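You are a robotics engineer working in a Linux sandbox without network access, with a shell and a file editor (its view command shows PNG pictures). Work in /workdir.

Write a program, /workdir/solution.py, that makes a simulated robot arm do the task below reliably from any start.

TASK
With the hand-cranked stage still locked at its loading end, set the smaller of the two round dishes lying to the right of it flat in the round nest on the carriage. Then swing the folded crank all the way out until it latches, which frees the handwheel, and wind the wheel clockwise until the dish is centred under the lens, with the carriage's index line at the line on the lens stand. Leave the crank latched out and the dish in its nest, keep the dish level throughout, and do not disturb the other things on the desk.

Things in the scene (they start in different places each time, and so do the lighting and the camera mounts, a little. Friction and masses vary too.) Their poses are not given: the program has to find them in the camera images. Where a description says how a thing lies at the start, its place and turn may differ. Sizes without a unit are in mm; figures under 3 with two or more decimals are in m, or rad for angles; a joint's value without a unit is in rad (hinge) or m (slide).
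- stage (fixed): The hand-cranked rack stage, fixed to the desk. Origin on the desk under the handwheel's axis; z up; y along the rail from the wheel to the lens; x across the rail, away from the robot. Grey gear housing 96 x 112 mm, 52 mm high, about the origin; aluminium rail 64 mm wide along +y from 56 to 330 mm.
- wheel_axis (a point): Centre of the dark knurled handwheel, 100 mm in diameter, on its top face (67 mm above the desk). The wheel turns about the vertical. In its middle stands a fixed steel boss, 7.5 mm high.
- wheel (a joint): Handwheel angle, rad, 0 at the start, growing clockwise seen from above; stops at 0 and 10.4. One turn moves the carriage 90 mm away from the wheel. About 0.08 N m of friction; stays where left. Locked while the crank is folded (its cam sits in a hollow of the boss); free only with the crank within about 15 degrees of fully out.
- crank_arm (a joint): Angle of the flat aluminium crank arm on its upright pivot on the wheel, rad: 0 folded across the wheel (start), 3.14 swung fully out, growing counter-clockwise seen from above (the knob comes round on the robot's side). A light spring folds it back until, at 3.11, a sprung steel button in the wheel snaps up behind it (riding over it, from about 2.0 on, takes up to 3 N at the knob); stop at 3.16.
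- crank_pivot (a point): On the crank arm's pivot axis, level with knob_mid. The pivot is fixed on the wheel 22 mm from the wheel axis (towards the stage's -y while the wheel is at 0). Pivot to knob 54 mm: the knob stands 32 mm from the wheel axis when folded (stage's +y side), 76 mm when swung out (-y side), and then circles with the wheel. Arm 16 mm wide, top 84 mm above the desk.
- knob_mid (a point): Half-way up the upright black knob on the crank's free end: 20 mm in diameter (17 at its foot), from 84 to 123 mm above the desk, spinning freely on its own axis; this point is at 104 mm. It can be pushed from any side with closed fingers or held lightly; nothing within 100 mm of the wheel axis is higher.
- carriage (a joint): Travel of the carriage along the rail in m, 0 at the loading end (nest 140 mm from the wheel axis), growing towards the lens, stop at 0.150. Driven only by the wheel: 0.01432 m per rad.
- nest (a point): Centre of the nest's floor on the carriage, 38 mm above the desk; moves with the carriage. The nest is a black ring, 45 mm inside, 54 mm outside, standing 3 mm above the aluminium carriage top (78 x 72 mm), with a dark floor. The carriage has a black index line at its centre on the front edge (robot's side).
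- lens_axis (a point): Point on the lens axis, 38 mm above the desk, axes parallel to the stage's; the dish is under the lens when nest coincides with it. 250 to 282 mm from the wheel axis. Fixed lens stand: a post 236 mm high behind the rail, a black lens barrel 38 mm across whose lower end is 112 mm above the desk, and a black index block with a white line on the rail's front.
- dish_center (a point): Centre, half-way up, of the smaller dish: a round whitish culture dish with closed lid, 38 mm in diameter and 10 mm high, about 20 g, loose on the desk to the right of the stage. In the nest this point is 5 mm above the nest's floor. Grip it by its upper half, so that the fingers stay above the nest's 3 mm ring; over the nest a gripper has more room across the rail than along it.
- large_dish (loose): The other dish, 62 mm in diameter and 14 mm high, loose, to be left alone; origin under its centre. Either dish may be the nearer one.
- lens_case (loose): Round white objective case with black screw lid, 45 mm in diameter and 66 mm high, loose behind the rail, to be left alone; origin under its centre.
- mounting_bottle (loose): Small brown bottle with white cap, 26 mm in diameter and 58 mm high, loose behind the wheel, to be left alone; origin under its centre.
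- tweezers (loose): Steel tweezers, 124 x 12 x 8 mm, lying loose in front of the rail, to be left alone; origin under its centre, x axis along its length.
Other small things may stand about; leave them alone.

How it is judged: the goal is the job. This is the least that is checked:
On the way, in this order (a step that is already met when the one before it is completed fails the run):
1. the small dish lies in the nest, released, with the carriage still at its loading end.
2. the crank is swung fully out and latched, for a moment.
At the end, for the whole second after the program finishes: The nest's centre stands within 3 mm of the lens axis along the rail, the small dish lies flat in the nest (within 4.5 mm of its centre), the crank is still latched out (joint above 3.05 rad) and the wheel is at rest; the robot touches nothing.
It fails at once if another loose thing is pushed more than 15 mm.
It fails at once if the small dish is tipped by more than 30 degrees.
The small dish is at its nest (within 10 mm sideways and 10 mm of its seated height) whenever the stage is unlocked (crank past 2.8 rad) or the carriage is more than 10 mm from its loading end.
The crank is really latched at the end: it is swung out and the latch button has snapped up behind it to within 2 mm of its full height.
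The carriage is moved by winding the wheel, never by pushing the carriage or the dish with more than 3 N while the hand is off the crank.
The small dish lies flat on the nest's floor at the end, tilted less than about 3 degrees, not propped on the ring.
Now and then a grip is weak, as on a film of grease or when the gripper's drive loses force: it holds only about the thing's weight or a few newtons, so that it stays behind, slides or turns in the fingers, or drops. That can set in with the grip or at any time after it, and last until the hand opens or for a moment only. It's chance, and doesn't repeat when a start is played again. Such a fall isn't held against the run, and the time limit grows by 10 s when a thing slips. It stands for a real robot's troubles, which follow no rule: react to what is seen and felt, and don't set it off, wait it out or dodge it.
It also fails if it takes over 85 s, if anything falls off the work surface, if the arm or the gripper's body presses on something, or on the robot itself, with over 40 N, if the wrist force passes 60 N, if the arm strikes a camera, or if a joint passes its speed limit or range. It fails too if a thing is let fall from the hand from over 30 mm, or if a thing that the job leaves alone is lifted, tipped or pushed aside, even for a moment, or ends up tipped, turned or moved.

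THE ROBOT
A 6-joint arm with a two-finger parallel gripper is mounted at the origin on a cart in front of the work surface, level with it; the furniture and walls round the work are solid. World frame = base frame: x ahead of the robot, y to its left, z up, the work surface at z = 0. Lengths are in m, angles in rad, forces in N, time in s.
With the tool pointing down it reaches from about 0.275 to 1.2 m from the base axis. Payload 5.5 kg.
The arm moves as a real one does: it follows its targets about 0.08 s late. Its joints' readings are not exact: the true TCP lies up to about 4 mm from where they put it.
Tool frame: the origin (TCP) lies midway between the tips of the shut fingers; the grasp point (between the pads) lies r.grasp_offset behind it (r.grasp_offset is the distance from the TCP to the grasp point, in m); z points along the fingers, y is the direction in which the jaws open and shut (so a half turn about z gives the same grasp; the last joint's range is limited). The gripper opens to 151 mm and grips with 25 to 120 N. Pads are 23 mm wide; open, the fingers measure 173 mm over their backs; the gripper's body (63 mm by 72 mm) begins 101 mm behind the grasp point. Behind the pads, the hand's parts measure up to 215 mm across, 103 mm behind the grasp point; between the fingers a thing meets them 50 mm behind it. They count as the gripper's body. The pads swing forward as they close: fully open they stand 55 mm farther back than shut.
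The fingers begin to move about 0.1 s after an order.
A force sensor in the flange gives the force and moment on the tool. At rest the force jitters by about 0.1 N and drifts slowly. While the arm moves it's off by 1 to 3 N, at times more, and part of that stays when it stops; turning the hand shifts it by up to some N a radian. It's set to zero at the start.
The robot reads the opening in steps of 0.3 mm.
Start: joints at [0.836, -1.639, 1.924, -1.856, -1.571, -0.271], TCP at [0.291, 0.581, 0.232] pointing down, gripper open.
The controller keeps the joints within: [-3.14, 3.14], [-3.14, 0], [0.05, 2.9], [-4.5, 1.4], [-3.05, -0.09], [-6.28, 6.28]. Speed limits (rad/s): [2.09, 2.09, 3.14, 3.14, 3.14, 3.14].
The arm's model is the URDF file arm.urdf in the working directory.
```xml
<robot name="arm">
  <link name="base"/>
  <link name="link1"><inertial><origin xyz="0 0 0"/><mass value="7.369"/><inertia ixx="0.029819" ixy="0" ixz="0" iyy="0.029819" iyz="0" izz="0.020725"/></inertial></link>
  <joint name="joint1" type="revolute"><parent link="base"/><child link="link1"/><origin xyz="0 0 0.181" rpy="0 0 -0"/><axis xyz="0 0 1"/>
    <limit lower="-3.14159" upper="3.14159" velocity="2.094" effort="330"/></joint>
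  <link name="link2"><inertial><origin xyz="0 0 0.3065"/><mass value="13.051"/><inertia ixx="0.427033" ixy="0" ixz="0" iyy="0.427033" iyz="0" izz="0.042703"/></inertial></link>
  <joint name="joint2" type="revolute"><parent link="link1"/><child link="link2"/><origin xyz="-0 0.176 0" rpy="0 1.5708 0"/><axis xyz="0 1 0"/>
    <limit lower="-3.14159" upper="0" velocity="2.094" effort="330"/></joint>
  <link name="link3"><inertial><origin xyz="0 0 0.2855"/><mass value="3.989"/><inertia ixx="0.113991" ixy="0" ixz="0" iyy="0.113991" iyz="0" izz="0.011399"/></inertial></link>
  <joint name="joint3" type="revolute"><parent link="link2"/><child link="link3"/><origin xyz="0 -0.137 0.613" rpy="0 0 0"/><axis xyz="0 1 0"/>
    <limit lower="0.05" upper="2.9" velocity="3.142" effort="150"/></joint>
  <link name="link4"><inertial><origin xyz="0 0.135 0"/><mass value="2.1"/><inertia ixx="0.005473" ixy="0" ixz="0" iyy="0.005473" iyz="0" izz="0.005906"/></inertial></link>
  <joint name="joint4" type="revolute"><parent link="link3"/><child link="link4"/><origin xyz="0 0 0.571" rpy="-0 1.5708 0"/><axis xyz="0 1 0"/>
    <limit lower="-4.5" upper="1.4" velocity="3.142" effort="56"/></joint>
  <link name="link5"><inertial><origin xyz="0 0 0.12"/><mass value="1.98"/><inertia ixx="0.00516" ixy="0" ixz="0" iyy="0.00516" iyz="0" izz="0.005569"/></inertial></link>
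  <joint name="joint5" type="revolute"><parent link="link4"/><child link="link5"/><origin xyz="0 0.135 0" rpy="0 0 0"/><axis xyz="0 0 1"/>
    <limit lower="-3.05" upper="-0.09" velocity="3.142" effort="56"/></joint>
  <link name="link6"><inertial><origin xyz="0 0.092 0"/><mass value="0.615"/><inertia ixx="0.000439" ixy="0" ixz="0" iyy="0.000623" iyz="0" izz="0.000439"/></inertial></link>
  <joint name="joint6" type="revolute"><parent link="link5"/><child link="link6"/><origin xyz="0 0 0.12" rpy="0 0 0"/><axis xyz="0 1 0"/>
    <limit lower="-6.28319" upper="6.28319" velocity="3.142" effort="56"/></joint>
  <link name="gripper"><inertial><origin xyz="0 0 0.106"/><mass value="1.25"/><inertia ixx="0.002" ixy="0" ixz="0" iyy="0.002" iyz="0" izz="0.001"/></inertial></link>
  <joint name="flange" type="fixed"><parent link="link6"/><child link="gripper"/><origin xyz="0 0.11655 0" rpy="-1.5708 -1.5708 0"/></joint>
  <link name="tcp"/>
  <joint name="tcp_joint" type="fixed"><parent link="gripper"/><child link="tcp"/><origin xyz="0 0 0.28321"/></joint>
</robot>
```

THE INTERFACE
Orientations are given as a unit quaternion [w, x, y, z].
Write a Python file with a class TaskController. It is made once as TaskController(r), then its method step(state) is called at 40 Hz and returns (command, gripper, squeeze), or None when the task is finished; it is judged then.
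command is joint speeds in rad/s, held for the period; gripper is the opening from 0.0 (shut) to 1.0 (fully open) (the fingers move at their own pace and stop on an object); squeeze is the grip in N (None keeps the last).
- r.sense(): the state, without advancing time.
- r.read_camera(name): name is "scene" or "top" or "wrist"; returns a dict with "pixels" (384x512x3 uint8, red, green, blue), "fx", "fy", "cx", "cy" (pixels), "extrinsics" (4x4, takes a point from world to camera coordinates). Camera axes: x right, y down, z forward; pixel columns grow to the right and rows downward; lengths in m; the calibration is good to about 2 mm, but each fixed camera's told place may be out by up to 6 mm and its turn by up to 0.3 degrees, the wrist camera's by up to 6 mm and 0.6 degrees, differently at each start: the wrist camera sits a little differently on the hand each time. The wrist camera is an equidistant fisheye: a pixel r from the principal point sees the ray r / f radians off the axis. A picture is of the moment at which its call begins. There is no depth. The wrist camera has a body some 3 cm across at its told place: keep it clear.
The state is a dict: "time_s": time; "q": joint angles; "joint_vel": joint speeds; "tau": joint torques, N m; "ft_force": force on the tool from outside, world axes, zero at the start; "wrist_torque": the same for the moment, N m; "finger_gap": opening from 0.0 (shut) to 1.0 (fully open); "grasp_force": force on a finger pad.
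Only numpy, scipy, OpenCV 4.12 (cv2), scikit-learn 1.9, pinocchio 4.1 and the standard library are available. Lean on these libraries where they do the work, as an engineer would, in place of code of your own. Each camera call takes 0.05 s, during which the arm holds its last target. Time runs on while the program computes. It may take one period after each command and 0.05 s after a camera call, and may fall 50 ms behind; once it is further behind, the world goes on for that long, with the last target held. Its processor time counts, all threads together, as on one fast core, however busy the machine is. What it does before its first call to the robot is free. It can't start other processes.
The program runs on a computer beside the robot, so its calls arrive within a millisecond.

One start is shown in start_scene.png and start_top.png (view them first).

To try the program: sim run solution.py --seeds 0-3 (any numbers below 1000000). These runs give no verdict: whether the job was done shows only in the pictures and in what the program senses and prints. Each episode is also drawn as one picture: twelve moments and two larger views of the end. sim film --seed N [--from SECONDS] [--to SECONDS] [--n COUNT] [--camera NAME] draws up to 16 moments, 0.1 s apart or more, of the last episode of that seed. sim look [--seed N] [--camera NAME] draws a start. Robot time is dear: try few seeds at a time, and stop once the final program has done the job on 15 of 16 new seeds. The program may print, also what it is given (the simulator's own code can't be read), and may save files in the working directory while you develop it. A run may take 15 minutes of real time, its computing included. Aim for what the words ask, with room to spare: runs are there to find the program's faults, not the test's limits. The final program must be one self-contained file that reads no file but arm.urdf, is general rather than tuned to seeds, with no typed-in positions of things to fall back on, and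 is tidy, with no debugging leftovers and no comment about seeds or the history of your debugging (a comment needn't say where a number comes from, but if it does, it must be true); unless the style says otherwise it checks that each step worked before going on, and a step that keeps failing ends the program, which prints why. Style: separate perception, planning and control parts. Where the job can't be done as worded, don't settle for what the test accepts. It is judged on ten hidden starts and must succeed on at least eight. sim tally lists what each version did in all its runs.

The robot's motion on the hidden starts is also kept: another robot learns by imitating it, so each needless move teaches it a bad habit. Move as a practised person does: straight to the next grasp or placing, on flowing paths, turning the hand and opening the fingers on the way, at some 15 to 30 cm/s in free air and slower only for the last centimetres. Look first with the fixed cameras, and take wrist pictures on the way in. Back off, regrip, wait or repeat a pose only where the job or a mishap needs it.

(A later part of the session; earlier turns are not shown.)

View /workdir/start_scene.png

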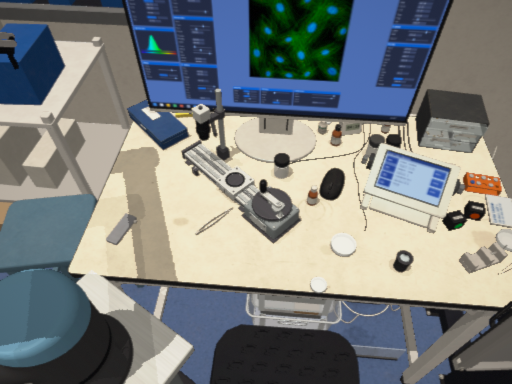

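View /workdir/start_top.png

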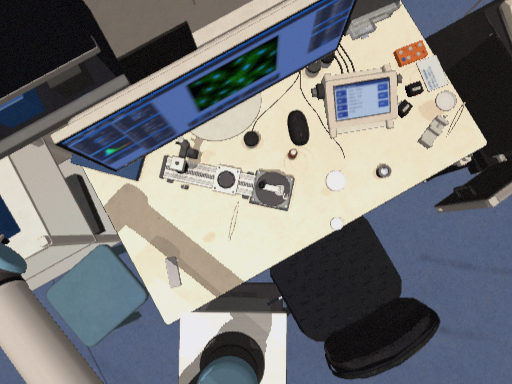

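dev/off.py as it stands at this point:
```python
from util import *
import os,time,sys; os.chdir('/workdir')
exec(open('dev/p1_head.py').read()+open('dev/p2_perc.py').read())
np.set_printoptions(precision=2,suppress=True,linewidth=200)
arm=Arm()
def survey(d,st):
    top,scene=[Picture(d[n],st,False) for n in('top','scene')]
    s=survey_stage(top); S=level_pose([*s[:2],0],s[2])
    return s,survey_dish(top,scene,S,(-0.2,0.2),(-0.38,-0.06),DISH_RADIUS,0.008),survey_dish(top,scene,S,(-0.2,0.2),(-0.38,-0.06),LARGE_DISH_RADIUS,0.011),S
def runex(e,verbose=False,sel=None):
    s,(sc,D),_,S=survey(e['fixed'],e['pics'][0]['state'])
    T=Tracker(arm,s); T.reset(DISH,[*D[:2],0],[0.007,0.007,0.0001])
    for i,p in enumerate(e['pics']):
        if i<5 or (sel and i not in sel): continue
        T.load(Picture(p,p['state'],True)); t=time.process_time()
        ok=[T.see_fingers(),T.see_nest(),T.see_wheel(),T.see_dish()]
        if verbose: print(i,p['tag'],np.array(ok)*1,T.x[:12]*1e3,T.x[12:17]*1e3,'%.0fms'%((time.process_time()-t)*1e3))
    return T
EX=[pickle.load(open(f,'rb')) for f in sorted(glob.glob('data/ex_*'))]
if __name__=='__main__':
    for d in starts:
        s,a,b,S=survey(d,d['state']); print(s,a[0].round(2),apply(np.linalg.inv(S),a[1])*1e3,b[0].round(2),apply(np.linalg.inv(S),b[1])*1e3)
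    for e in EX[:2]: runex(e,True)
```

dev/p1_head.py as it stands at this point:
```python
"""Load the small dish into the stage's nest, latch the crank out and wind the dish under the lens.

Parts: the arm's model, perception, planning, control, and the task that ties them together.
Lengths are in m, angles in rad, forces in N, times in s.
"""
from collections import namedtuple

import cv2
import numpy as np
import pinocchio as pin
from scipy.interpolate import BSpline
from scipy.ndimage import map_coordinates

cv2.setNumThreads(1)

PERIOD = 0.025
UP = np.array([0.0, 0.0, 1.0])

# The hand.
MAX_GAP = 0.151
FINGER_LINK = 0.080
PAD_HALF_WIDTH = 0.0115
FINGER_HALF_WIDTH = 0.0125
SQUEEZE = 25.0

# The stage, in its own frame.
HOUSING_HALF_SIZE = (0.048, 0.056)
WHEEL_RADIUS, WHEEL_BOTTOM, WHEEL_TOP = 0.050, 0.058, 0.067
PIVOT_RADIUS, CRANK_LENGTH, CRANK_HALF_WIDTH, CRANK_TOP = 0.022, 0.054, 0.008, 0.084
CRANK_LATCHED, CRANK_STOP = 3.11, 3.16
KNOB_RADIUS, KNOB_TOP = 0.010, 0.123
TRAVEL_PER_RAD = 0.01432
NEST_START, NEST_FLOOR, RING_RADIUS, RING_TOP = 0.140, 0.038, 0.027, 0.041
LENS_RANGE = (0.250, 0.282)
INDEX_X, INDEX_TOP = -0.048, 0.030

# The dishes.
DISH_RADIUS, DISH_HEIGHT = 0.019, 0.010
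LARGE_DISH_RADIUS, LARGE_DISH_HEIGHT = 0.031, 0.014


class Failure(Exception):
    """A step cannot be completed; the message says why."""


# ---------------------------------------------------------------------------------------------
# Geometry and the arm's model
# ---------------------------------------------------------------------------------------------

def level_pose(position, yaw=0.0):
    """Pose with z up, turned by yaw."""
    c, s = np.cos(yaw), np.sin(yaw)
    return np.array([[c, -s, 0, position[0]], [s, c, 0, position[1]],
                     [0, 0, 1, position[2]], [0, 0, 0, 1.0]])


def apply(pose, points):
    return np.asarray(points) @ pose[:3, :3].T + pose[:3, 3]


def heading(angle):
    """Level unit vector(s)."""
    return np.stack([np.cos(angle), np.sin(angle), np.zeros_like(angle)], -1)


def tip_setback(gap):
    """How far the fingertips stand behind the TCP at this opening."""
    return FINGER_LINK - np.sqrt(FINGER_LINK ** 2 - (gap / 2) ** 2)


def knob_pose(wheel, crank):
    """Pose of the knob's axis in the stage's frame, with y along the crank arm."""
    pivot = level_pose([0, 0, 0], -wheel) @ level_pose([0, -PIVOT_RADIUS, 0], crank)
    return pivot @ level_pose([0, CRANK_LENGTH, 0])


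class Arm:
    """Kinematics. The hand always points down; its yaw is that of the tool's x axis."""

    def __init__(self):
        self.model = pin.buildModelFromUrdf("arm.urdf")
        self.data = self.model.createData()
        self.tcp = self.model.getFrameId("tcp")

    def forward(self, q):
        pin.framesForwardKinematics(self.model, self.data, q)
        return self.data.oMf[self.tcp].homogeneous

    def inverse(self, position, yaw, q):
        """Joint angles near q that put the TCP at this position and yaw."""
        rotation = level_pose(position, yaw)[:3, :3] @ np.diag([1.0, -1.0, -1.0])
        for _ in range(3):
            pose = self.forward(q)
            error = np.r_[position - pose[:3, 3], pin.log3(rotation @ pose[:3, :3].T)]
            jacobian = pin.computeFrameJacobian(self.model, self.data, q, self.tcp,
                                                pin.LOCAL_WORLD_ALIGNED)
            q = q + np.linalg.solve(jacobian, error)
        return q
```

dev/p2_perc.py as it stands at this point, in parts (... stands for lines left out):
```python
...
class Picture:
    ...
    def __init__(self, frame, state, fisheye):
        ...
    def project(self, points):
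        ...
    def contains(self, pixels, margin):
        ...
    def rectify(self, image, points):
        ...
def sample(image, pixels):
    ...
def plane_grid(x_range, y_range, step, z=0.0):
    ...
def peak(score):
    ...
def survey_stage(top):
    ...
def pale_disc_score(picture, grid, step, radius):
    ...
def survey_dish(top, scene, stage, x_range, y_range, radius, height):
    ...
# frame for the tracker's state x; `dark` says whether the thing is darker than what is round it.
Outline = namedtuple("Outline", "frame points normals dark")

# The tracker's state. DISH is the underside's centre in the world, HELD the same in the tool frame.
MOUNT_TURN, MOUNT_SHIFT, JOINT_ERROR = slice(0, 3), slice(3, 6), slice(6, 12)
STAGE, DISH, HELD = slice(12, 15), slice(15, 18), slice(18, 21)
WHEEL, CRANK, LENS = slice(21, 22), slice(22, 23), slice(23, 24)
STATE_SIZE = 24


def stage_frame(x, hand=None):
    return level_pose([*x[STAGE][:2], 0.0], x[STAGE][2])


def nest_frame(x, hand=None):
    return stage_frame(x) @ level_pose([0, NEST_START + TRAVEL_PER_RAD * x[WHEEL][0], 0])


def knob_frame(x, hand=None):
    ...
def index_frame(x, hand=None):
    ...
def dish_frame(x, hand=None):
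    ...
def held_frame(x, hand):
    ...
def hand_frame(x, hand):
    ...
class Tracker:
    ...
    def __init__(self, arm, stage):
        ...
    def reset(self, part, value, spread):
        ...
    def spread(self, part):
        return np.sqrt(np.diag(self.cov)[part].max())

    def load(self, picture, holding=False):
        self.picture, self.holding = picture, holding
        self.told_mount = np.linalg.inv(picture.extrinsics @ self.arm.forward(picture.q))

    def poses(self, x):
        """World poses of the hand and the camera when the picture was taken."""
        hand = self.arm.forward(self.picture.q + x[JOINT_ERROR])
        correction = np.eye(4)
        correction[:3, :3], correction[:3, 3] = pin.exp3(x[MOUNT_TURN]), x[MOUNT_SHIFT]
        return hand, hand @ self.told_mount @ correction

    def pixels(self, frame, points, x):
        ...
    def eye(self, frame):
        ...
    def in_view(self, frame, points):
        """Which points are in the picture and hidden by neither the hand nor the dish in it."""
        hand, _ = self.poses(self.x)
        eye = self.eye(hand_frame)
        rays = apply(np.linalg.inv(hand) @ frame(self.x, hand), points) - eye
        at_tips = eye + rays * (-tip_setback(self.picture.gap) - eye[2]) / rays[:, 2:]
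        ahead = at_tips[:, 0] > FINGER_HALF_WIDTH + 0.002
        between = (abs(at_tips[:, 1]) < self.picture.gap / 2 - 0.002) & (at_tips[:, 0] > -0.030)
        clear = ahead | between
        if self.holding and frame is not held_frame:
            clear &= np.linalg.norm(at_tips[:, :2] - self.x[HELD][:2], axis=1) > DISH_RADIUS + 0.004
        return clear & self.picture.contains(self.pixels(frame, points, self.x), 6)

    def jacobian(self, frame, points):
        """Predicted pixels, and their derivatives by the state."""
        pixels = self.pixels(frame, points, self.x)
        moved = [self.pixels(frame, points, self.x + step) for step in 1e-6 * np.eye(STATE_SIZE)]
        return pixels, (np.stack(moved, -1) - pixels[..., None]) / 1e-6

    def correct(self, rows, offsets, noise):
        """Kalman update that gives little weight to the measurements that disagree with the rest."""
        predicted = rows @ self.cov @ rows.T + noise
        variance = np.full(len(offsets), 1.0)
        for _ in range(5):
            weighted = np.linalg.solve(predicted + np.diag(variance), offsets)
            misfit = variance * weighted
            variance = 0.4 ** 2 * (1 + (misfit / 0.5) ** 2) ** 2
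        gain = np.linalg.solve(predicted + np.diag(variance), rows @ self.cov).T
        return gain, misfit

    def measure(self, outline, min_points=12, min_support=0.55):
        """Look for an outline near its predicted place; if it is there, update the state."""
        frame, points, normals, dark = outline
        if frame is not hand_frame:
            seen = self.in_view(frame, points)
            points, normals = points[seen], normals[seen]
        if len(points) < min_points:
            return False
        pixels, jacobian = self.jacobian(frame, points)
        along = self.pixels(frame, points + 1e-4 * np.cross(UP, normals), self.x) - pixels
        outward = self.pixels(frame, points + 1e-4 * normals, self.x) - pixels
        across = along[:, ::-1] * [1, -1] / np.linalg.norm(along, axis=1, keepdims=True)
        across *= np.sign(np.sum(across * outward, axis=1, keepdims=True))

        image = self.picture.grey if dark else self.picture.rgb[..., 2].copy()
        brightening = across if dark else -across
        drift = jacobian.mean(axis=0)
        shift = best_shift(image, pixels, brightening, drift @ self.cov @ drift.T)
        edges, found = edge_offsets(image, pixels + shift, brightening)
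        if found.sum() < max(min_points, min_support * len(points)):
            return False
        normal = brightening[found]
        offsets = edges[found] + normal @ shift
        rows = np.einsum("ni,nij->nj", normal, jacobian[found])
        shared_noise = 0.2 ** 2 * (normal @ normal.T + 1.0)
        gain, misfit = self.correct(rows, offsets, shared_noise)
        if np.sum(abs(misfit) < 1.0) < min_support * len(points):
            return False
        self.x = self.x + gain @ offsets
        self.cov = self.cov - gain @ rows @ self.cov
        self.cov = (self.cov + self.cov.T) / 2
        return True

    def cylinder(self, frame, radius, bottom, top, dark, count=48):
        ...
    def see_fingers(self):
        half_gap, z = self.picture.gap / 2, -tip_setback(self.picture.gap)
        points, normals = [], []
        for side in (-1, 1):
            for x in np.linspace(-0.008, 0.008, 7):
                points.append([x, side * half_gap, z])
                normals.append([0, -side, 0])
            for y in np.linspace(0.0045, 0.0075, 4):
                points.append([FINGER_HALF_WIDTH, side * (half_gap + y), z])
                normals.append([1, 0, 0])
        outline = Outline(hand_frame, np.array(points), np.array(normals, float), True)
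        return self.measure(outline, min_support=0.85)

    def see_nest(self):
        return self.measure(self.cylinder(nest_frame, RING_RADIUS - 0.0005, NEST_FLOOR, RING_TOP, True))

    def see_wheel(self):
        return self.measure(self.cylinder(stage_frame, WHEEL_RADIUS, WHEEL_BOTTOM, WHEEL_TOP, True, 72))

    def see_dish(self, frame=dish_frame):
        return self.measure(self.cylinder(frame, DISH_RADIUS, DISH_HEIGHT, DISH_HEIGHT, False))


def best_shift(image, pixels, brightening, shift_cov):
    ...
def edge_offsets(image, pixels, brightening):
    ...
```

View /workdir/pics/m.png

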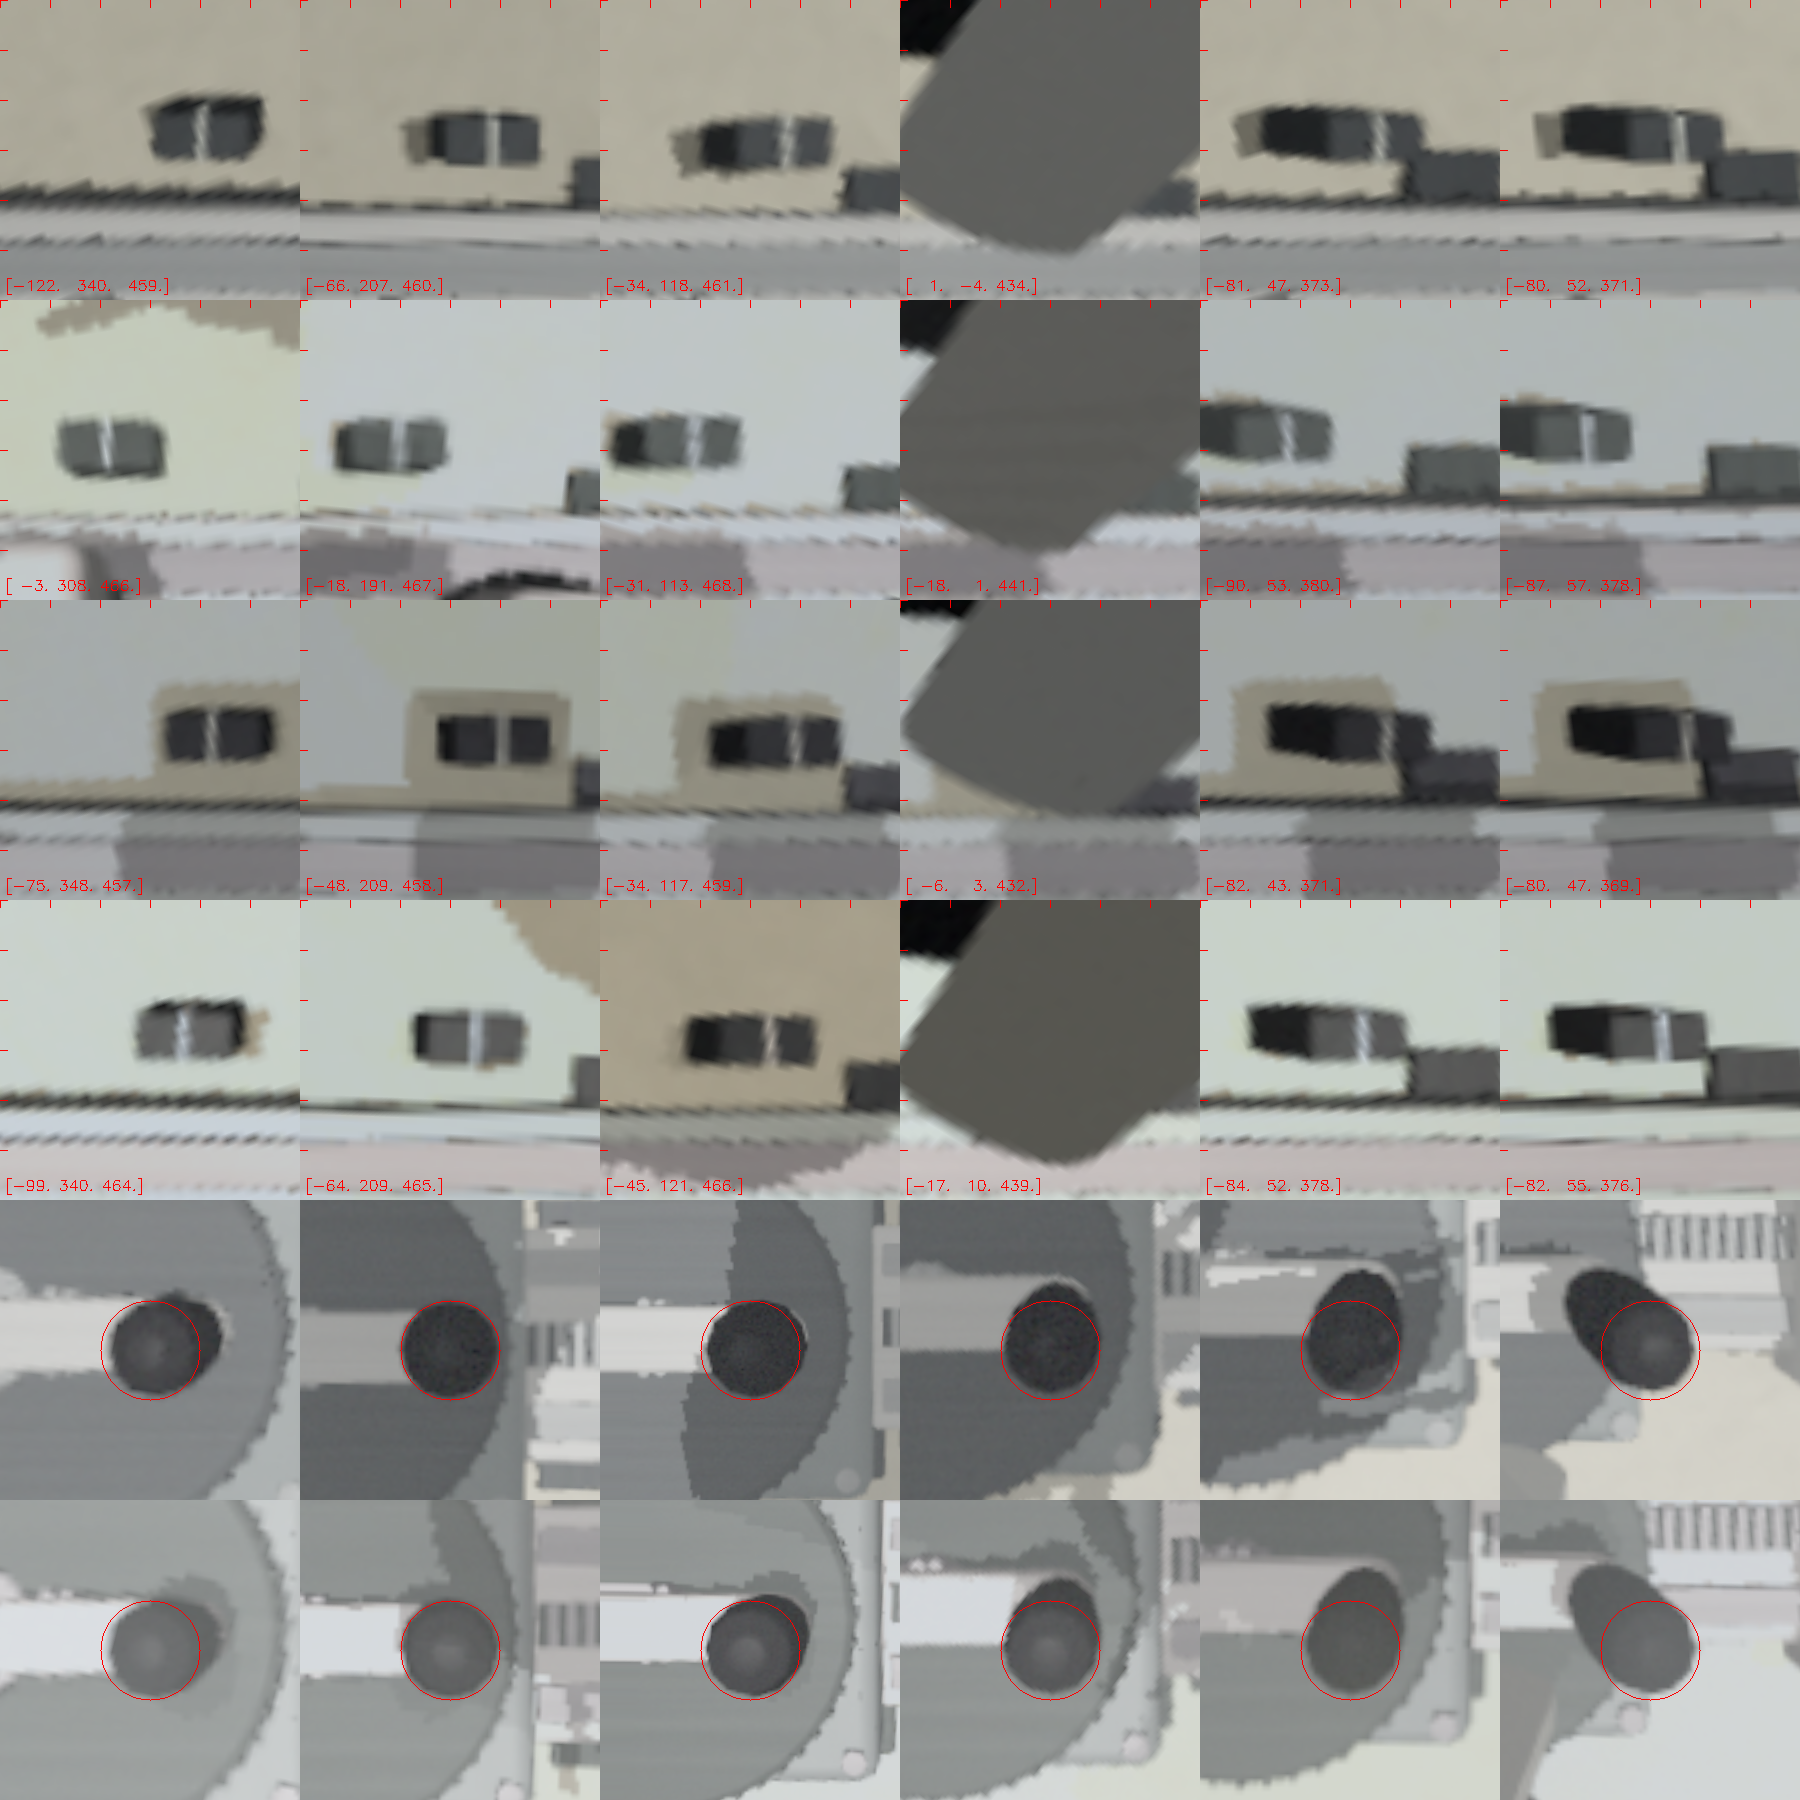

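```bash
cd /workdir; python3 - <<'E'
h=open('dev/p1_head.py').read()
h=h.replace("from scipy.interpolate import BSpline\nfrom scipy.ndimage import map_coordinates","from scipy.ndimage import map_coordinates, uniform_filter1d")
h=h.replace("INDEX_X, INDEX_TOP = -0.048, 0.030","INDEX_X, INDEX_TOP = -0.047, 0.024")
h=h.replace("PAD_HALF_WIDTH = 0.0115\n","")
h=h.replace("LENS_RANGE =","RAIL_HALF_WIDTH, RAIL_END = 0.032, 0.330\nLENS_RANGE =")
h=h.replace('''def tip_setback''','''def bearing(vector):
    return np.arctan2(vector[1], vector[0])


def wrap(angle):
    return (angle + np.pi) % (2 * np.pi) - np.pi


def tip_setback''')
open('dev/p1_head.py','w').write(h)
p=open('dev/p2_perc.py').read()
p=p.replace("        clear = ahead | between\n","        beside = at_tips[:, 1] > self.picture.gap / 2 + 0.075\n        clear = ahead | between | beside\n")
p=p.replace("self.picture.gap / 2, -tip_setback(self.picture.gap)\n        points","self.picture.gap / 2 + PAD_EDGE_INSET, -tip_setback(self.picture.gap)\n        points")
p=p.replace("STATE_SIZE = 24\n","STATE_SIZE = 24\n\n# How far inside their true edges the pads and the nest's ring appear in the pictures.\nPAD_EDGE_INSET, RING_EDGE_INSET = 0.0001, 0.0005\n")
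p=p.replace("self.cylinder(nest_frame, RING_RADIUS - 0.0005, NEST_FLOOR, RING_TOP, True))","self.cylinder(nest_frame, RING_RADIUS - RING_EDGE_INSET,\n                                          NEST_FLOOR, RING_TOP, dark=True))")
p=p.replace("""        return self.measure(self.cylinder(stage_frame, WHEEL_RADIUS, WHEEL_BOTTOM, WHEEL_TOP, True, 72))
""","""        outline = self.cylinder(stage_frame, WHEEL_RADIUS, WHEEL_BOTTOM, WHEEL_TOP, dark=True)
        return self.measure(outline, min_points=24, shared_error=0.5)

    def see_knob(self):
        outline = self.cylinder(knob_frame, KNOB_RADIUS - 0.0006, CRANK_TOP + 0.008,
                                KNOB_TOP - 0.008, dark=True)
        return self.measure(outline, shared_error=1.5)
""")
p=p.replace("DISH_HEIGHT, DISH_HEIGHT, False))\n",'''DISH_HEIGHT, DISH_HEIGHT, dark=False))

    def see_index(self):
        """Measure the lens's distance along the rail by the white line on its black block."""
        step = 0.00025
        grid = plane_grid((-0.003, 0.0031), (-0.024, 0.0241), step)
        if not self.in_view(index_frame, grid[[0, -1], grid.shape[1] // 2]).all():
            return False
        profile = sample(self.picture.grey, self.pixels(index_frame, grid, self.x)).mean(axis=0)
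        line = uniform_filter1d(profile, 5)
        block = uniform_filter1d(profile, 13)
        flank = np.maximum(block[:-40], block[40:])
        contrast = (line[20:-20] - flank) / (line[20:-20] + flank)
        best = np.argmax(contrast)
        if contrast[best] < 0.12:
            return False
        near = abs(np.arange(len(contrast)) - best) < 8
        weight = np.maximum(contrast - contrast[best] / 2, 0) * near
        along = weight @ grid[0, 20:-20, 1] / weight.sum()
        pixels, jacobian = self.jacobian(index_frame, np.zeros((1, 3)))
        direction = jacobian[0, :, LENS.start]
        row = direction @ jacobian[0] / (direction @ direction)
        variance = row @ self.cov @ row + 0.0005 ** 2
        if along ** 2 > 16 * variance:
            return False
        self.update(self.cov @ row[:, None] / variance, row[None], np.array([along]))
        return True

    def search_dish(self, around, heights):
        """Rough places (underside's centre) of small pale discs near a point, best first."""
        step, finds = 0.002, []
        self.picture.extrinsics = np.linalg.inv(self.poses(self.x)[1])
        for height in heights:
            grid = plane_grid((-0.15, 0.15), (-0.15, 0.15), step, height + DISH_HEIGHT)
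            grid[..., :2] += around[:2]
            score = pale_disc_score(self.picture, grid, step, DISH_RADIUS)
            finds.append((score.max(), grid[peak(score)] - DISH_HEIGHT * UP))
        return [place for score, place in sorted(finds, key=lambda f: -f[0]) if score > 0.35]

    def search_knob(self, part, angles):
        """The wheel's or the crank's angle that puts the knob on the darkest spot."""
        rim = heading(np.linspace(0, 2 * np.pi, 16, endpoint=False)) * KNOB_RADIUS
        points = np.vstack([0.6 * rim, 1.5 * rim]) + (KNOB_TOP - 0.012) * UP
        scores = []
        for angle in angles:
            x = self.x.copy()
            x[part] = angle
            grey = sample(self.picture.grey, self.pixels(knob_frame, points, x)[None])[0]
            scores.append(np.median(grey[16:]) / (grey[:16].mean() + 5.0))
        return angles[np.argmax(scores)]
''')
p=p.replace("min_points=12, min_support=0.55):","min_points=12, min_support=0.55, shared_error=0.25):").replace("0.2 ** 2 * (normal","shared_error ** 2 * (normal")
p=p.replace("""        self.x = self.x + gain @ offsets
        self.cov = self.cov - gain @ rows @ self.cov
        self.cov = (self.cov + self.cov.T) / 2
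        return True
""","""        self.update(gain, rows, offsets)
        return True
""")
p=p.replace('''    def correct(self, rows, offsets, noise):
        """Kalman update that gives little weight to the measurements that disagree with the rest."""''','''    def update(self, gain, rows, offsets):
        self.x = self.x + gain @ offsets
        self.cov = self.cov - gain @ rows @ self.cov
        self.cov = (self.cov + self.cov.T) / 2

    def robust_gain(self, rows, offsets, noise):
        """Kalman gain that gives little weight to edges that disagree with the rest; their misfit."""''').replace("self.correct(","self.robust_gain(")
p=p.replace('''    def poses(self, x):''','''    def reading_error(self, q):
        """The true TCP minus the one that the joint readings give."""
        return self.arm.forward(q + self.x[JOINT_ERROR])[:3, 3] - self.arm.forward(q)[:3, 3]

    def poses(self, x):''')
open('dev/p2_perc.py','w').write(p)
E
cat > dev/p3_plan.py <<'E'
# ---------------------------------------------------------------------------------------------
# Planning. A waypoint is (x, y, z, yaw) of the TCP; the wrist camera is on the yaw's side.
# ---------------------------------------------------------------------------------------------

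SPEED, YAW_SPEED, ACCELERATION = 0.28, 1.5, 0.7
YAW_LEVER = 0.05

DISH_OPENING, RELEASE_OPENING, KNOB_OPENING = 0.060, 0.050, 0.050
DISH_GRIP_HEIGHT = DISH_HEIGHT / 2 - tip_setback(2 * DISH_RADIUS)
KNOB_GRIP_HEIGHT = 0.098
ABOVE_LENS_STAND, ABOVE_KNOB, ABOVE_WHEEL = 0.265, 0.155, 0.070

# Jaws across the rail for the nest; along it for the knob, so that the camera sees the lens.
PLACING_YAW, CRANKING_YAW = -np.pi / 2, -np.pi


def waypoint(position, yaw, z=None):
    return np.array([position[0], position[1], position[2] if z is None else z, yaw])


def round_corners(waypoints, radius):
    """A dense path along the waypoints, its corners cut by parabolas."""
    points = [waypoints[0]]
    for point in waypoints[1:]:
        if np.linalg.norm(point - points[-1]) > 1e-5:
            points.append(point)
    u = np.linspace(0, 1, 40)[:, None]
    pieces = [points[0]]
    for i in range(1, len(points) - 1):
        before, corner, after = points[i - 1:i + 2]
        ends = []
        for neighbour, is_end in ((before, i == 1), (after, i == len(points) - 2)):
            length = max(np.linalg.norm((neighbour - corner)[:3]), 1e-6)
            ends.append(corner + (neighbour - corner) * min(radius / length, 0.75 if is_end else 0.5))
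        pieces.append((1 - u) ** 2 * ends[0] + 2 * u * (1 - u) * corner + u ** 2 * ends[1])
    return np.vstack(pieces + [waypoints[-1]])


def plan_trajectory(waypoints, final_speed=0.04, slow_length=0.004, radius=0.09):
    """One waypoint per period along a rounded path, slow over its last stretch."""
    path = round_corners(waypoints, radius)
    lengths = np.linalg.norm(np.diff(path, axis=0) * [1, 1, 1, YAW_LEVER], axis=1)
    along = np.r_[0, np.cumsum(lengths + 1e-9)]
    s, ds = np.linspace(0, along[-1], max(int(along[-1] / 0.0005), 8), retstep=True)
    path = np.column_stack([np.interp(s, along, column) for column in path.T])

    tangent = uniform_filter1d(np.gradient(path, ds, axis=0), 15, axis=0, mode="nearest")
    bend = np.linalg.norm(np.gradient(tangent[:, :3], ds, axis=0), axis=1)
    speed = np.minimum.reduce([
        np.full_like(s, SPEED),
        YAW_SPEED / np.maximum(abs(tangent[:, 3]), 1e-6),
        np.sqrt(ACCELERATION / np.maximum(bend, 1e-6)),
        final_speed + 5.0 * np.maximum(s[-1] - s - slow_length, 0)])
    speed[[0, -1]] = 0.0
    gain = 2 * ACCELERATION * s
    squared = np.minimum(np.minimum.accumulate(speed ** 2 - gain) + gain,
                         np.minimum.accumulate((speed ** 2 + gain)[::-1])[::-1] - gain)
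    speed = np.sqrt(np.maximum(squared, 0))
    times = np.r_[0, np.cumsum(2 * ds / (speed[1:] + speed[:-1]))]
    ticks = np.arange(-2 * PERIOD, times[-1] + 4 * PERIOD, PERIOD)
    trajectory = np.column_stack([np.interp(ticks, times, column) for column in path.T])
    return uniform_filter1d(trajectory, 7, axis=0, mode="nearest")


def route_to_dish(start, grasp, stage):
    """From the start pose over the lens stand and the knob, then down onto the dish."""
    past_lens = apply(stage, [-0.06, NEST_START - 0.05, ABOVE_LENS_STAND])
    share = np.linalg.norm(past_lens[:2] - start[:2]) / np.linalg.norm(grasp[:2] - start[:2])
    leaving = start + (grasp - start) * 0.12
    leaving[2] = ABOVE_LENS_STAND
    return [leaving, waypoint(past_lens, start[3] + (grasp[3] - start[3]) * share),
            waypoint(grasp, grasp[3], ABOVE_KNOB - 0.02), grasp]


def route_to_nest(start, seat, stage):
    """Carry the dish low, round the front of the wheel, and lower it into the nest."""
    clear = 0.090
    x, y, _ = apply(np.linalg.inv(stage), start[:3])
    route = [waypoint(start, start[3], max(ABOVE_WHEEL, start[2] + 0.02))]
    if y < 0.06:
        if np.hypot(x, y) < clear and x > -0.06:
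            route = [waypoint(start, start[3], ABOVE_KNOB), waypoint(seat, seat[3], ABOVE_KNOB)]
        else:
            for corner_y in (-0.075, 0.075):
                if y < corner_y - 0.03:
                    route.append(waypoint(apply(stage, [-clear, corner_y, ABOVE_WHEEL]), seat[3]))
    return route + [waypoint(seat, seat[3], ABOVE_WHEEL + 0.005), seat]


def route_over(start, goal, height):
    """Up, across at this height while turning, and down."""
    return [waypoint(start, start[3], max(height, start[2])), waypoint(goal, goal[3], height), goal]


def choose_grasp_yaw(dish, stage, large_dish):
    """The yaw nearest to the placing yaw at which the open fingers clear the stage and large dish."""
    inverse = np.linalg.inv(stage)
    centre, other = apply(inverse, dish), apply(inverse, large_dish)
    boxes = [((0, 0), np.add(HOUSING_HALF_SIZE, 0.002), WHEEL_TOP),
             ((0, RAIL_END / 2), (RAIL_HALF_WIDTH + 0.010, RAIL_END / 2), NEST_FLOOR),
             (other[:2], (LARGE_DISH_RADIUS, LARGE_DISH_RADIUS), LARGE_DISH_HEIGHT)]
    footprint = plane_grid((-0.013, 0.014), (DISH_RADIUS, DISH_OPENING / 2 + 0.016), 0.0065)
    footprint = np.vstack([footprint, -footprint]).reshape(-1, 3)
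    options = []
    for turn in np.radians(np.arange(-90, 91, 10)):
        fingers = apply(level_pose(centre, PLACING_YAW + turn), footprint)[:, :2]
        room = min([0.008] + [np.max(abs(fingers - middle) - half, axis=1).min()
                              for middle, half, top in boxes if top > centre[2] + 0.004])
        options.append((room - 0.0005 * abs(turn), turn))
    return bearing(stage[:, 0]) + PLACING_YAW + max(options)[1]


E
cat > dev/p4_ctrl.py <<'E'
# ---------------------------------------------------------------------------------------------
# Control. Motions are generators that yield once per period; positions are as the joints read.
# ---------------------------------------------------------------------------------------------

JOINT_SPEED_LIMIT = 0.85 * np.array([2.09, 2.09, 3.14, 3.14, 3.14, 3.14])
COLLISION_FORCE = 20.0


def dead_band(value, width):
    return value - np.clip(value, -width, width)


class Servo:
    """Turns TCP targets and finger openings into the robot's commands."""

    def __init__(self, arm, state):
        self.arm = arm
        self.q_target = np.array(state["q"])
        pose = arm.forward(self.q_target)
        self.target = waypoint(pose[:3, 3], bearing(pose[:, 0]))
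        self.opening = self.wanted_opening = state["finger_gap"] * MAX_GAP
        self.finger_speed = np.inf
        self.usual_force = np.zeros(3)
        self.force = np.zeros(3)
        self.sense(state)

    def sense(self, state):
        self.usual_force = self.usual_force + 0.2 * (self.force - self.usual_force)
        self.q = np.array(state["q"])
        self.position = self.arm.forward(self.q)[:3, 3]
        self.force = np.array(state["ft_force"])
        self.gap = state["finger_gap"] * MAX_GAP
        self.grip = state["grasp_force"]

    def command(self):
        q = self.arm.inverse(self.target[:3], self.target[3], self.q_target)
        speeds = (q - self.q_target) / PERIOD
        speeds /= max(1.0, np.max(abs(speeds) / JOINT_SPEED_LIMIT))
        self.q_target = self.q_target + speeds * PERIOD
        reach = self.finger_speed * PERIOD
        self.opening += np.clip(self.wanted_opening - self.opening, -reach, reach)
        return speeds, self.opening / MAX_GAP, SQUEEZE

    def set_fingers(self, opening, speed=np.inf):
        self.wanted_opening, self.finger_speed = opening, speed

    def wait(self, duration):
        for _ in range(round(duration / PERIOD)):
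            yield

    def open_fingers(self, opening):
        """Open, and return as soon as the pads are well clear of what they held."""
        clear = min(self.gap + 0.005, opening - 0.002)
        self.set_fingers(opening)
        for _ in range(round(1.0 / PERIOD)):
            yield
            if self.gap > clear:
                return
        raise Failure("the fingers do not open")

    def close_on(self, width):
        """Close gently on a thing; returns whether the fingers stopped at its width."""
        self.set_fingers(width - 0.010, 0.08)
        gaps = []
        for _ in range(round(1.5 / PERIOD)):
            yield
            gaps.append(self.gap)
            if self.opening == self.wanted_opening and np.ptp(gaps[-4:]) < 0.0005:
                break
        return self.holds(width)

    def holds(self, width):
        return abs(self.gap - width) < 0.004

    def follow(self, trajectory, goal=None, watch=None, touch_force=None, touch_length=0.0):
        """Follow a trajectory, bending it so that it ends at goal(), which may change on the way.

        watch(remaining length) is called each period and stops the motion by returning true. Over
        the last touch_length, an upward force of touch_force stops it too.
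        Returns "arrived", "stopped" or "touched".
        """
        steps = np.linalg.norm(np.diff(trajectory[:, :3], axis=0), axis=1)
        remaining = np.r_[np.cumsum(steps[::-1])[::-1], 0.0]
        wanted, easing, bend = np.zeros((3, 4))
        i = 0
        while i < len(trajectory) or np.linalg.norm((wanted - bend)[:3]) > 0.0002:
            now = min(i, len(trajectory) - 1)
            surprise = self.force - self.usual_force
            if touch_force and remaining[now] < touch_length and surprise[2] > touch_force:
                self.target = waypoint(self.position + 0.0001 * UP, self.target[3])
                return "touched"
            if np.linalg.norm(surprise) > COLLISION_FORCE:
                self.target = waypoint(self.position, self.target[3])
                yield
                raise Failure("the hand ran into something")
            if watch and watch(remaining[now]):
                yield from self.brake(trajectory[now] - trajectory[max(now - 1, 0)])
                return "stopped"
            if goal:
                wanted = goal() - trajectory[-1]
            easing = easing + 0.25 * (wanted - easing)
            bend = bend + 0.25 * (easing - bend)
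            self.target = trajectory[now] + bend
            i += 1
            yield
        return "arrived"

    def brake(self, stride):
        for share in np.linspace(1, 0, 8)[1:]:
            self.target = self.target + share * stride
            yield


class CrankDrive:
    """Leads the gripped knob round a circle, giving way to forces across the path."""

    COMPLIANCE = 0.0004
    ACCELERATION = 0.35
    CREEP_SPEED = 0.012
    STOP_FORCE = 7.0

    def __init__(self, servo, bias):
        self.servo, self.bias = servo, bias
        self.centre = self.radius = self.angle = None

    def set_circle(self, centre, angle):
        """Use the circle about this centre on which the hand stands, at about this bearing."""
        self.centre = np.array([centre[0], centre[1], self.servo.target[2]])
        spoke = self.servo.target[:3] - self.centre
        self.radius = np.linalg.norm(spoke)
        self.angle = angle + wrap(bearing(spoke) - angle)

    def turn(self, goal, top_speed, creep_from=None):
        """Move to a bearing, or creep on from creep_from until a stop is felt.

        Returns "arrived", "blocked" or "lost".
        """
        servo, sense = self.servo, np.sign(goal - self.angle)
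        speed = stalled = 0.0
        while sense * (goal - self.angle) > 1e-4:
            if not servo.holds(2 * KNOB_RADIUS):
                return "lost"
            force = servo.force - self.bias
            outward = heading(bearing(servo.position - self.centre))
            radial, resistance = force @ outward, -sense * force @ np.cross(UP, outward)
            give = self.COMPLIANCE * PERIOD * dead_band(np.array([radial, force[2]]), 1.5)
            self.centre = self.centre + 0.7 * give[0] * outward + 0.5 * give[1] * UP
            self.radius += 0.3 * give[0]

            limit = min(top_speed, self.braking_speed(sense * (goal - self.angle)))
            if creep_from is not None:
                to_creep = sense * (creep_from - self.angle)
                limit = min(limit, max(self.braking_speed(to_creep), self.CREEP_SPEED))
                if to_creep < 0 and resistance > self.STOP_FORCE:
                    self.angle += wrap(bearing(servo.position - self.centre) - self.angle)
                    self.place_hand()
                    return "blocked"
            load = np.hypot(radial, resistance)
            limit *= np.clip((22.0 - load) / 12.0, 0.0, 1.0)
            stalled = stalled + PERIOD if load > 18.0 else 0.0
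            if stalled > 1.0:
                return "blocked"
            speed = min(limit, speed + self.ACCELERATION * PERIOD)
            self.angle += sense * min(speed * PERIOD / self.radius, sense * (goal - self.angle))
            self.place_hand()
            yield
        return "arrived"

    def braking_speed(self, angle_left):
        return np.sqrt(1.6 * self.ACCELERATION * self.radius * max(angle_left, 0.0))

    def place_hand(self):
        self.servo.target = waypoint(self.centre + self.radius * heading(self.angle),
                                     self.servo.target[3])


E
cat > dev/p5_task.py <<'E'
# ---------------------------------------------------------------------------------------------
# The task
# ---------------------------------------------------------------------------------------------

ATTEMPTS = 4
SWING_SPEED, WIND_SPEED = 0.12, 0.15
SEAT_TOLERANCE = 0.0034
WIND_TOLERANCE, FINAL_TOLERANCE = 0.0008, 0.002


class TaskController:
    def __init__(self, r):
        self.arm = Arm()
        self.robot = r
        self.servo = Servo(self.arm, r.sense())
        self.tracker = self.large_dish = self.drive = None
        self.latched = False
        self.script = self.run()

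    def step(self, state):
        self.servo.sense(state)
        try:
            next(self.script)
        except StopIteration:
            return None
        except Failure as failure:
            print(f"Giving up: {failure}.")
            return None
        return self.servo.command()

    def run(self):
        self.survey()
        yield from self.load_dish()
        yield from self.crank_to_lens()

    # Looking

    def picture(self, camera):
        state = self.robot.sense()
        return Picture(self.robot.read_camera(camera), state, fisheye=camera == "wrist")

    def survey(self):
        """Find the stage and, to its right, both dishes with the fixed cameras."""
        top, scene = self.picture("top"), self.picture("scene")
        self.tracker = Tracker(self.arm, survey_stage(top))
        area = (top, scene, self.stage, (-0.20, 0.20), (-0.36, -0.06))
        score, dish = survey_dish(*area, DISH_RADIUS, DISH_HEIGHT)
        if score < 0.25:
            raise Failure("the small dish is not to be seen to the right of the stage")
        _, self.large_dish = survey_dish(*area, LARGE_DISH_RADIUS, LARGE_DISH_HEIGHT)
        self.tracker.reset(DISH, [*dish[:2], 0.0], [0.007, 0.007, 0.0])

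    def look(self, holding=False):
        """Take a wrist picture and refine the camera's mount and the stage's pose with it."""
        tracker = self.tracker
        tracker.load(self.picture("wrist"), holding)
        if self.servo.gap > RELEASE_OPENING - 0.002 and self.fingers_at_rest():
            tracker.see_fingers()
        tracker.see_wheel()
        return tracker.see_nest()

    def fingers_at_rest(self):
        return abs(self.servo.gap - self.servo.wanted_opening) < 0.0006

    @property
    def stage(self):
        return stage_frame(self.tracker.x)

    def place_of(self, frame, z=0.0):
        return apply(frame(self.tracker.x), z * UP)

    def as_read(self, position):
        """Where the joint readings must put the TCP for it to be truly at this position."""
        return position - self.tracker.reading_error(self.servo.q)

    def move(self, route, final_speed=0.04, slow_length=0.004, **options):
        trajectory = plan_trajectory([self.servo.target] + route, final_speed, slow_length)
        return self.servo.follow(trajectory, **options)

    # The dish

    def load_dish(self):
        for attempt in range(ATTEMPTS):
            if (yield from self.pick_dish(first=attempt == 0)) and (yield from self.place_dish()):
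                if (yield from self.leave_for_knob()):
                    return
            yield from self.find_dish_again()
        raise Failure("the dish could not be set into the nest")

    def pick_dish(self, first):
        tracker, servo = self.tracker, self.servo
        yaw = choose_grasp_yaw(tracker.x[DISH], self.stage, self.large_dish)

        def grasp():
            return waypoint(self.as_read(self.place_of(dish_frame, DISH_GRIP_HEIGHT)), yaw)

        if first:
            route = route_to_dish(servo.target, grasp(), self.stage)
            looks = [0.52, 0.17, 0.05]
        else:
            route = [waypoint(grasp(), yaw, grasp()[2] + 0.06), grasp()]
            looks = [0.04]
        seen = []

        def watch(remaining):
            if looks and remaining < looks[0]:
                looks.pop(0)
                self.look()
                tracker.see_index()
                seen.append(tracker.see_dish())
                return not looks and not seen[-1]

        servo.set_fingers(DISH_OPENING)
        outcome = yield from self.move(route, 0.03, 0.006, goal=grasp, watch=watch,
                                       touch_force=4.0, touch_length=0.03)
        if outcome != "arrived":
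            return self.report("the way down to the dish is not clear")
        if not (yield from servo.close_on(2 * DISH_RADIUS)):
            return self.report("the fingers missed the dish")
        hand = self.arm.forward(servo.q + tracker.x[JOINT_ERROR])
        held = apply(np.linalg.inv(hand), tracker.x[DISH]) * [1, 0, 1]
        tracker.reset(HELD, held, [0.001, 0.0003, 0.0005])
        return True

    def place_dish(self):
        tracker, servo = self.tracker, self.servo
        yaw = bearing(self.stage[:, 0]) + PLACING_YAW
        overtravel = 0.001

        def seat():
            held = tracker.x[HELD]
            below_tcp = apply(level_pose([0, 0, 0], yaw), held * [1, -1, -1])
            floor = self.place_of(nest_frame, NEST_FLOOR - overtravel)
            return waypoint(self.as_read(floor - below_tcp), yaw)

        looks = [0.10, 0.022]

        def watch(remaining):
            if not servo.holds(2 * DISH_RADIUS):
                return True
            if looks and remaining < looks[0]:
                looks.pop(0)
                self.look(holding=True)
                tracker.reset(HELD, tracker.x[HELD], [0.002, 0.0003, 0.0005])
                tracker.see_dish(held_frame)

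        route = route_to_nest(servo.target, seat(), self.stage)
        outcome = yield from self.move(route, 0.006, 0.002, goal=seat, watch=watch,
                                       touch_force=1.5, touch_length=0.010)
        if outcome == "stopped":
            return self.report("the dish slipped out of the fingers")
        yield from servo.open_fingers(RELEASE_OPENING)
        return True

    def dish_is_seated(self):
        """Whether the last picture shows the dish within the nest's ring."""
        floor = self.place_of(nest_frame, NEST_FLOOR)
        self.tracker.reset(DISH, floor, [0.003, 0.003, 0.0])
        if not self.tracker.see_dish():
            return False
        offset = self.tracker.x[DISH] - self.place_of(nest_frame, NEST_FLOOR)
        return np.linalg.norm(offset[:2]) < SEAT_TOLERANCE

    def leave_for_knob(self):
        """Go from the nest to the knob, checking the dish on the way up."""
        checks = [True]

        def watch(remaining):
            if checks and self.servo.position[2] > NEST_FLOOR + 0.045:
                checks.pop()
                self.look()
                return not self.dish_is_seated()

        if not (yield from self.reach_knob(watch)):
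            return self.report("the dish does not lie in the nest")
        return True

    def find_dish_again(self):
        raise Failure("todo")
        yield

    # The crank

    def reach_knob(self, also_watch=None):
        tracker, servo = self.tracker, self.servo
        yaw = bearing(self.stage[:, 0]) + CRANKING_YAW

        def grasp():
            return waypoint(self.as_read(self.place_of(knob_frame, KNOB_GRIP_HEIGHT)), yaw)

        looks = [0.055]

        def watch(remaining):
            if looks and remaining < looks[0]:
                looks.pop(0)
                self.look()
                tracker.see_index()
            return also_watch and also_watch(remaining)

        servo.set_fingers(KNOB_OPENING)
        route = route_over(servo.target, grasp(), ABOVE_KNOB + 0.01)
        return (yield from self.move(route, goal=grasp, watch=watch)) == "arrived"

    def crank_to_lens(self):
        servo = self.servo
        yield from servo.wait(0.1)
        self.drive = CrankDrive(servo, servo.force.copy())
        if not (yield from servo.close_on(2 * KNOB_RADIUS)):
            raise Failure("missed knob")
        if not (yield from self.swing_out()):
            raise Failure("swing")
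        if not (yield from self.wind()):
            raise Failure("wind")
        yield from servo.open_fingers(KNOB_OPENING)
        yield from self.move([waypoint(servo.target, servo.target[3], ABOVE_KNOB)], SPEED)
        self.tracker.reset(WHEEL, self.tracker.x[WHEEL], 0.1)
        print(self.look(), self.tracker.see_index(), self.tracker.see_knob(), self.dish_is_seated(), self.shortfall())

    def swing_out(self):
        """Swing the crank about its pivot until its stop is felt, which is just past the latch."""
        drive, tracker = self.drive, self.tracker
        folded = bearing(self.stage[:, 1])
        pivot = self.as_read(apply(self.stage, [0, -PIVOT_RADIUS, 0]))
        drive.set_circle(pivot, folded + tracker.x[CRANK][0])
        outcome = yield from drive.turn(folded + CRANK_STOP + 0.15, SWING_SPEED,
                                        creep_from=folded + CRANK_STOP - 0.06)
        print(outcome, drive.angle - folded, (drive.centre - pivot), drive.radius)
        if outcome != "blocked" or drive.angle - folded < CRANK_LATCHED - 0.03:
            return self.report("the crank did not reach its stop")
        yield from self.servo.wait(0.15)
        tracker.reset(CRANK, CRANK_LATCHED, 0.0)
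        return True

    def shortfall(self):
        """How far the nest still has to travel to the lens."""
        x = self.tracker.x
        return x[LENS][0] - NEST_START - TRAVEL_PER_RAD * x[WHEEL][0]

    def wind(self):
        drive, tracker = self.drive, self.tracker
        at_zero = bearing(self.stage[:, 0]) + bearing(knob_pose(0.0, CRANK_LATCHED)[:, 3])
        axis = self.as_read(self.place_of(stage_frame))
        drive.set_circle(axis, at_zero - tracker.x[WHEEL][0])
        for _ in range(ATTEMPTS):
            wheel = tracker.x[WHEEL][0] + self.shortfall() / TRAVEL_PER_RAD
            outcome = yield from drive.turn(at_zero - wheel, WIND_SPEED)
            print(outcome, drive.centre - axis, drive.radius)
            tracker.reset(WHEEL, at_zero - drive.angle, 0.1)
            if outcome != "arrived":
                return self.report("the wheel did not follow the hand")
            yield from self.servo.wait(0.15)
            print(self.look(), tracker.see_index(), self.shortfall())
            if abs(self.shortfall()) < WIND_TOLERANCE:
                return True
        return False

    @staticmethod
    def report(mishap):
        print(f"Mishap: {mishap}.")
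        return False
E
cat > dev/wrap.py <<'E'
import pickle, time as _t
exec(open('/workdir/solution.py').read())
_Base=TaskController
class _R:
    def __init__(s,r): s.r=r; s.pics=[]; s.grasp_offset=r.grasp_offset
    def sense(s): return s.r.sense()
    def read_camera(s,n):
        st=s.r.sense(); c=s.r.read_camera(n); s.pics.append(dict(c,state=st,name=n,seen=[])); return c
def _spy(name):
    f=getattr(Tracker,name)
    def g(self,*a,**k):
        ok=f(self,*a,**k); _cur.pics[-1]['seen'].append(name[4:]+('+' if ok else '-')); _cur.pics[-1]['x']=self.x.copy(); _cur.pics[-1]['cov']=self.cov.copy(); return ok
    setattr(Tracker,name,g)
for _n in [n for n in dir(Tracker) if n.startswith('see_')]: _spy(_n)
class TaskController(_Base):
    def __init__(s,r):
        global _cur
        _cur=s.rr=_R(r); super().__init__(s.rr); s.log=[]
    def step(s,st):
        try: out=super().step(st)
        except Exception:
            import traceback; print(traceback.format_exc()); out=None
        g=s.script; names=[]
        while g is not None and hasattr(g,'gi_code'): names.append(g.gi_code.co_name); g=g.gi_yieldfrom
        s.log.append(dict(st,pos=s.servo.position.copy(),target=s.servo.target.copy(),phase='/'.join(names[2:]),opening=s.servo.opening))
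        if out is None:
            f='data/run_%d.pkl'%(_t.time_ns()//1000000%10**9)
            pickle.dump(dict(log=s.log,pics=s.rr.pics),open(f,'wb'))
            print(f,' | '.join('%.1f '%p['state']['time_s']+''.join(x[0]+x[-1] for x in p['seen']) for p in s.rr.pics[2:]))
            if s.tracker: x=s.tracker.x; print('lens %.1f short %.2f dish-nest'%(x[LENS][0]*1e3,s.shortfall()*1e3),((x[DISH]-s.place_of(nest_frame,NEST_FLOOR))*1e3).round(1),'held',(x[HELD]*1e3).round(1))
        return out
E
cat > dev/plot.py <<'E'
import sys,pickle,glob,numpy as np,cv2,os
f=sys.argv[1] if len(sys.argv)>1 else max(glob.glob('/workdir/data/run_*'),key=os.path.getmtime)
L=pickle.load(open(f,'rb'))['log']
t=np.array([l['time_s'] for l in L]); P=np.array([l['pos'] for l in L]); F=np.array([l['ft_force'] for l in L])
v=np.r_[0,np.linalg.norm(np.diff(P,axis=0),axis=1)/np.diff(t)]
rows=[('F xyz',F,-25,25),('speed,z',np.c_[v,P[:,2]],0,0.35),('gap,cmd,grip',np.array([[l['finger_gap']*151,l['opening']*1e3,l['grasp_force']] for l in L]),0,70)]
W,H=1800,300; im=np.full((H*3,W,3),255,np.uint8); X=(t/t[-1]*(W-1))
for k,(n,Y,a,b) in enumerate(rows):
    for s in range(int(t[-1])+1): x=int(s/t[-1]*W); cv2.line(im,(x,k*H),(x,k*H+H),(230,230,230)); cv2.putText(im,str(s),(x,k*H+H-3),0,0.4,0)
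    for y in np.linspace(0,H,11 if k==0 else 8): cv2.line(im,(0,int(k*H+y)),(W,int(k*H+y)),(220,220,220))
    for j in range(Y.shape[1]): cv2.polylines(im,[np.c_[X,k*H+H-(np.clip(Y[:,j],a,b)-a)/(b-a)*H].astype(np.int32)],False,[(0,0,255),(0,160,0),(255,0,0)][j])
    cv2.putText(im,'%s %g..%g'%(n,a,b),(5,k*H+15),0,0.5,0)
cv2.imwrite('/workdir/pics/plot.png',im)
ph=None
for l in L:
    if l['phase']!=ph: ph=l['phase']; print('%.2f'%l['time_s'],ph,(l['pos']*1e3).round(1))
E
cat dev/p[1-5]_*.py > solution.py; sim run dev/wrap.py --seeds 0; python3 dev/plot.py
```

```text
seed 0: ran (22.05 s)
  peaks (forces smoothed over 0.04 s; joint_speed as a share of its limit): {'wrist_N': 10.9, 'joint_speed': 0.42}
  printed:
    blocked 3.1822671409635257 [0.00030044 0.0009324  0.09837348] 0.05401341047262857
    arrived [0.00033085 0.00085672 0.09824958] 0.0760980235022543
    True True 0.00026933298740652867
    True True True True 0.0003770302831729022
    data/run_220593004.pkl 2.5 f+w+n+i+d- | 3.9 f+w-n-i-d+ | 4.3 f+w-n-i-d+ | 7.5 w+n-d+ | 7.9 w+n+d+ | 9.5 f+w+n+d+ | 10.5 f+w+n+i+ | 19.8 w+n+i+ | 20.7 f+w+n+i+k+d+
    lens 279.4 short 0.38 dish-nest [-0.3 -0.4  0. ] held [-0.3 -0.1  3. ]
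seed 0 drawn, picture: /workdir/pics/film_17_0.png
1 run
0.00 pick_dish/follow [290.8 581.3 232. ]
5.12 pick_dish/close_on [ 565.2 -363.7    2.7]
5.62 place_dish/follow [ 565.5 -364.     2.6]
8.82 place_dish/open_fingers [563.4  -4.5  40.4]
8.97 leave_for_knob/reach_knob/follow [563.4  -4.5  40.5]
11.20 wait [ 541.6 -109.8   97.9]
11.30 close_on [ 541.7 -109.8   97.4]
11.90 swing_out/turn [ 542.  -109.5   97.7]
14.10 swing_out/wait [ 522.7 -215.1   97.7]
14.25 wind/turn [ 522.4 -215.1   97.8]
19.62 wind/wait [571.8 -73.5  97.8]
19.77 open_fingers [572.9 -74.1  97.8]
19.98 follow [572.8 -74.   97.7]
20.70  [573.2 -74.  154.6]
```

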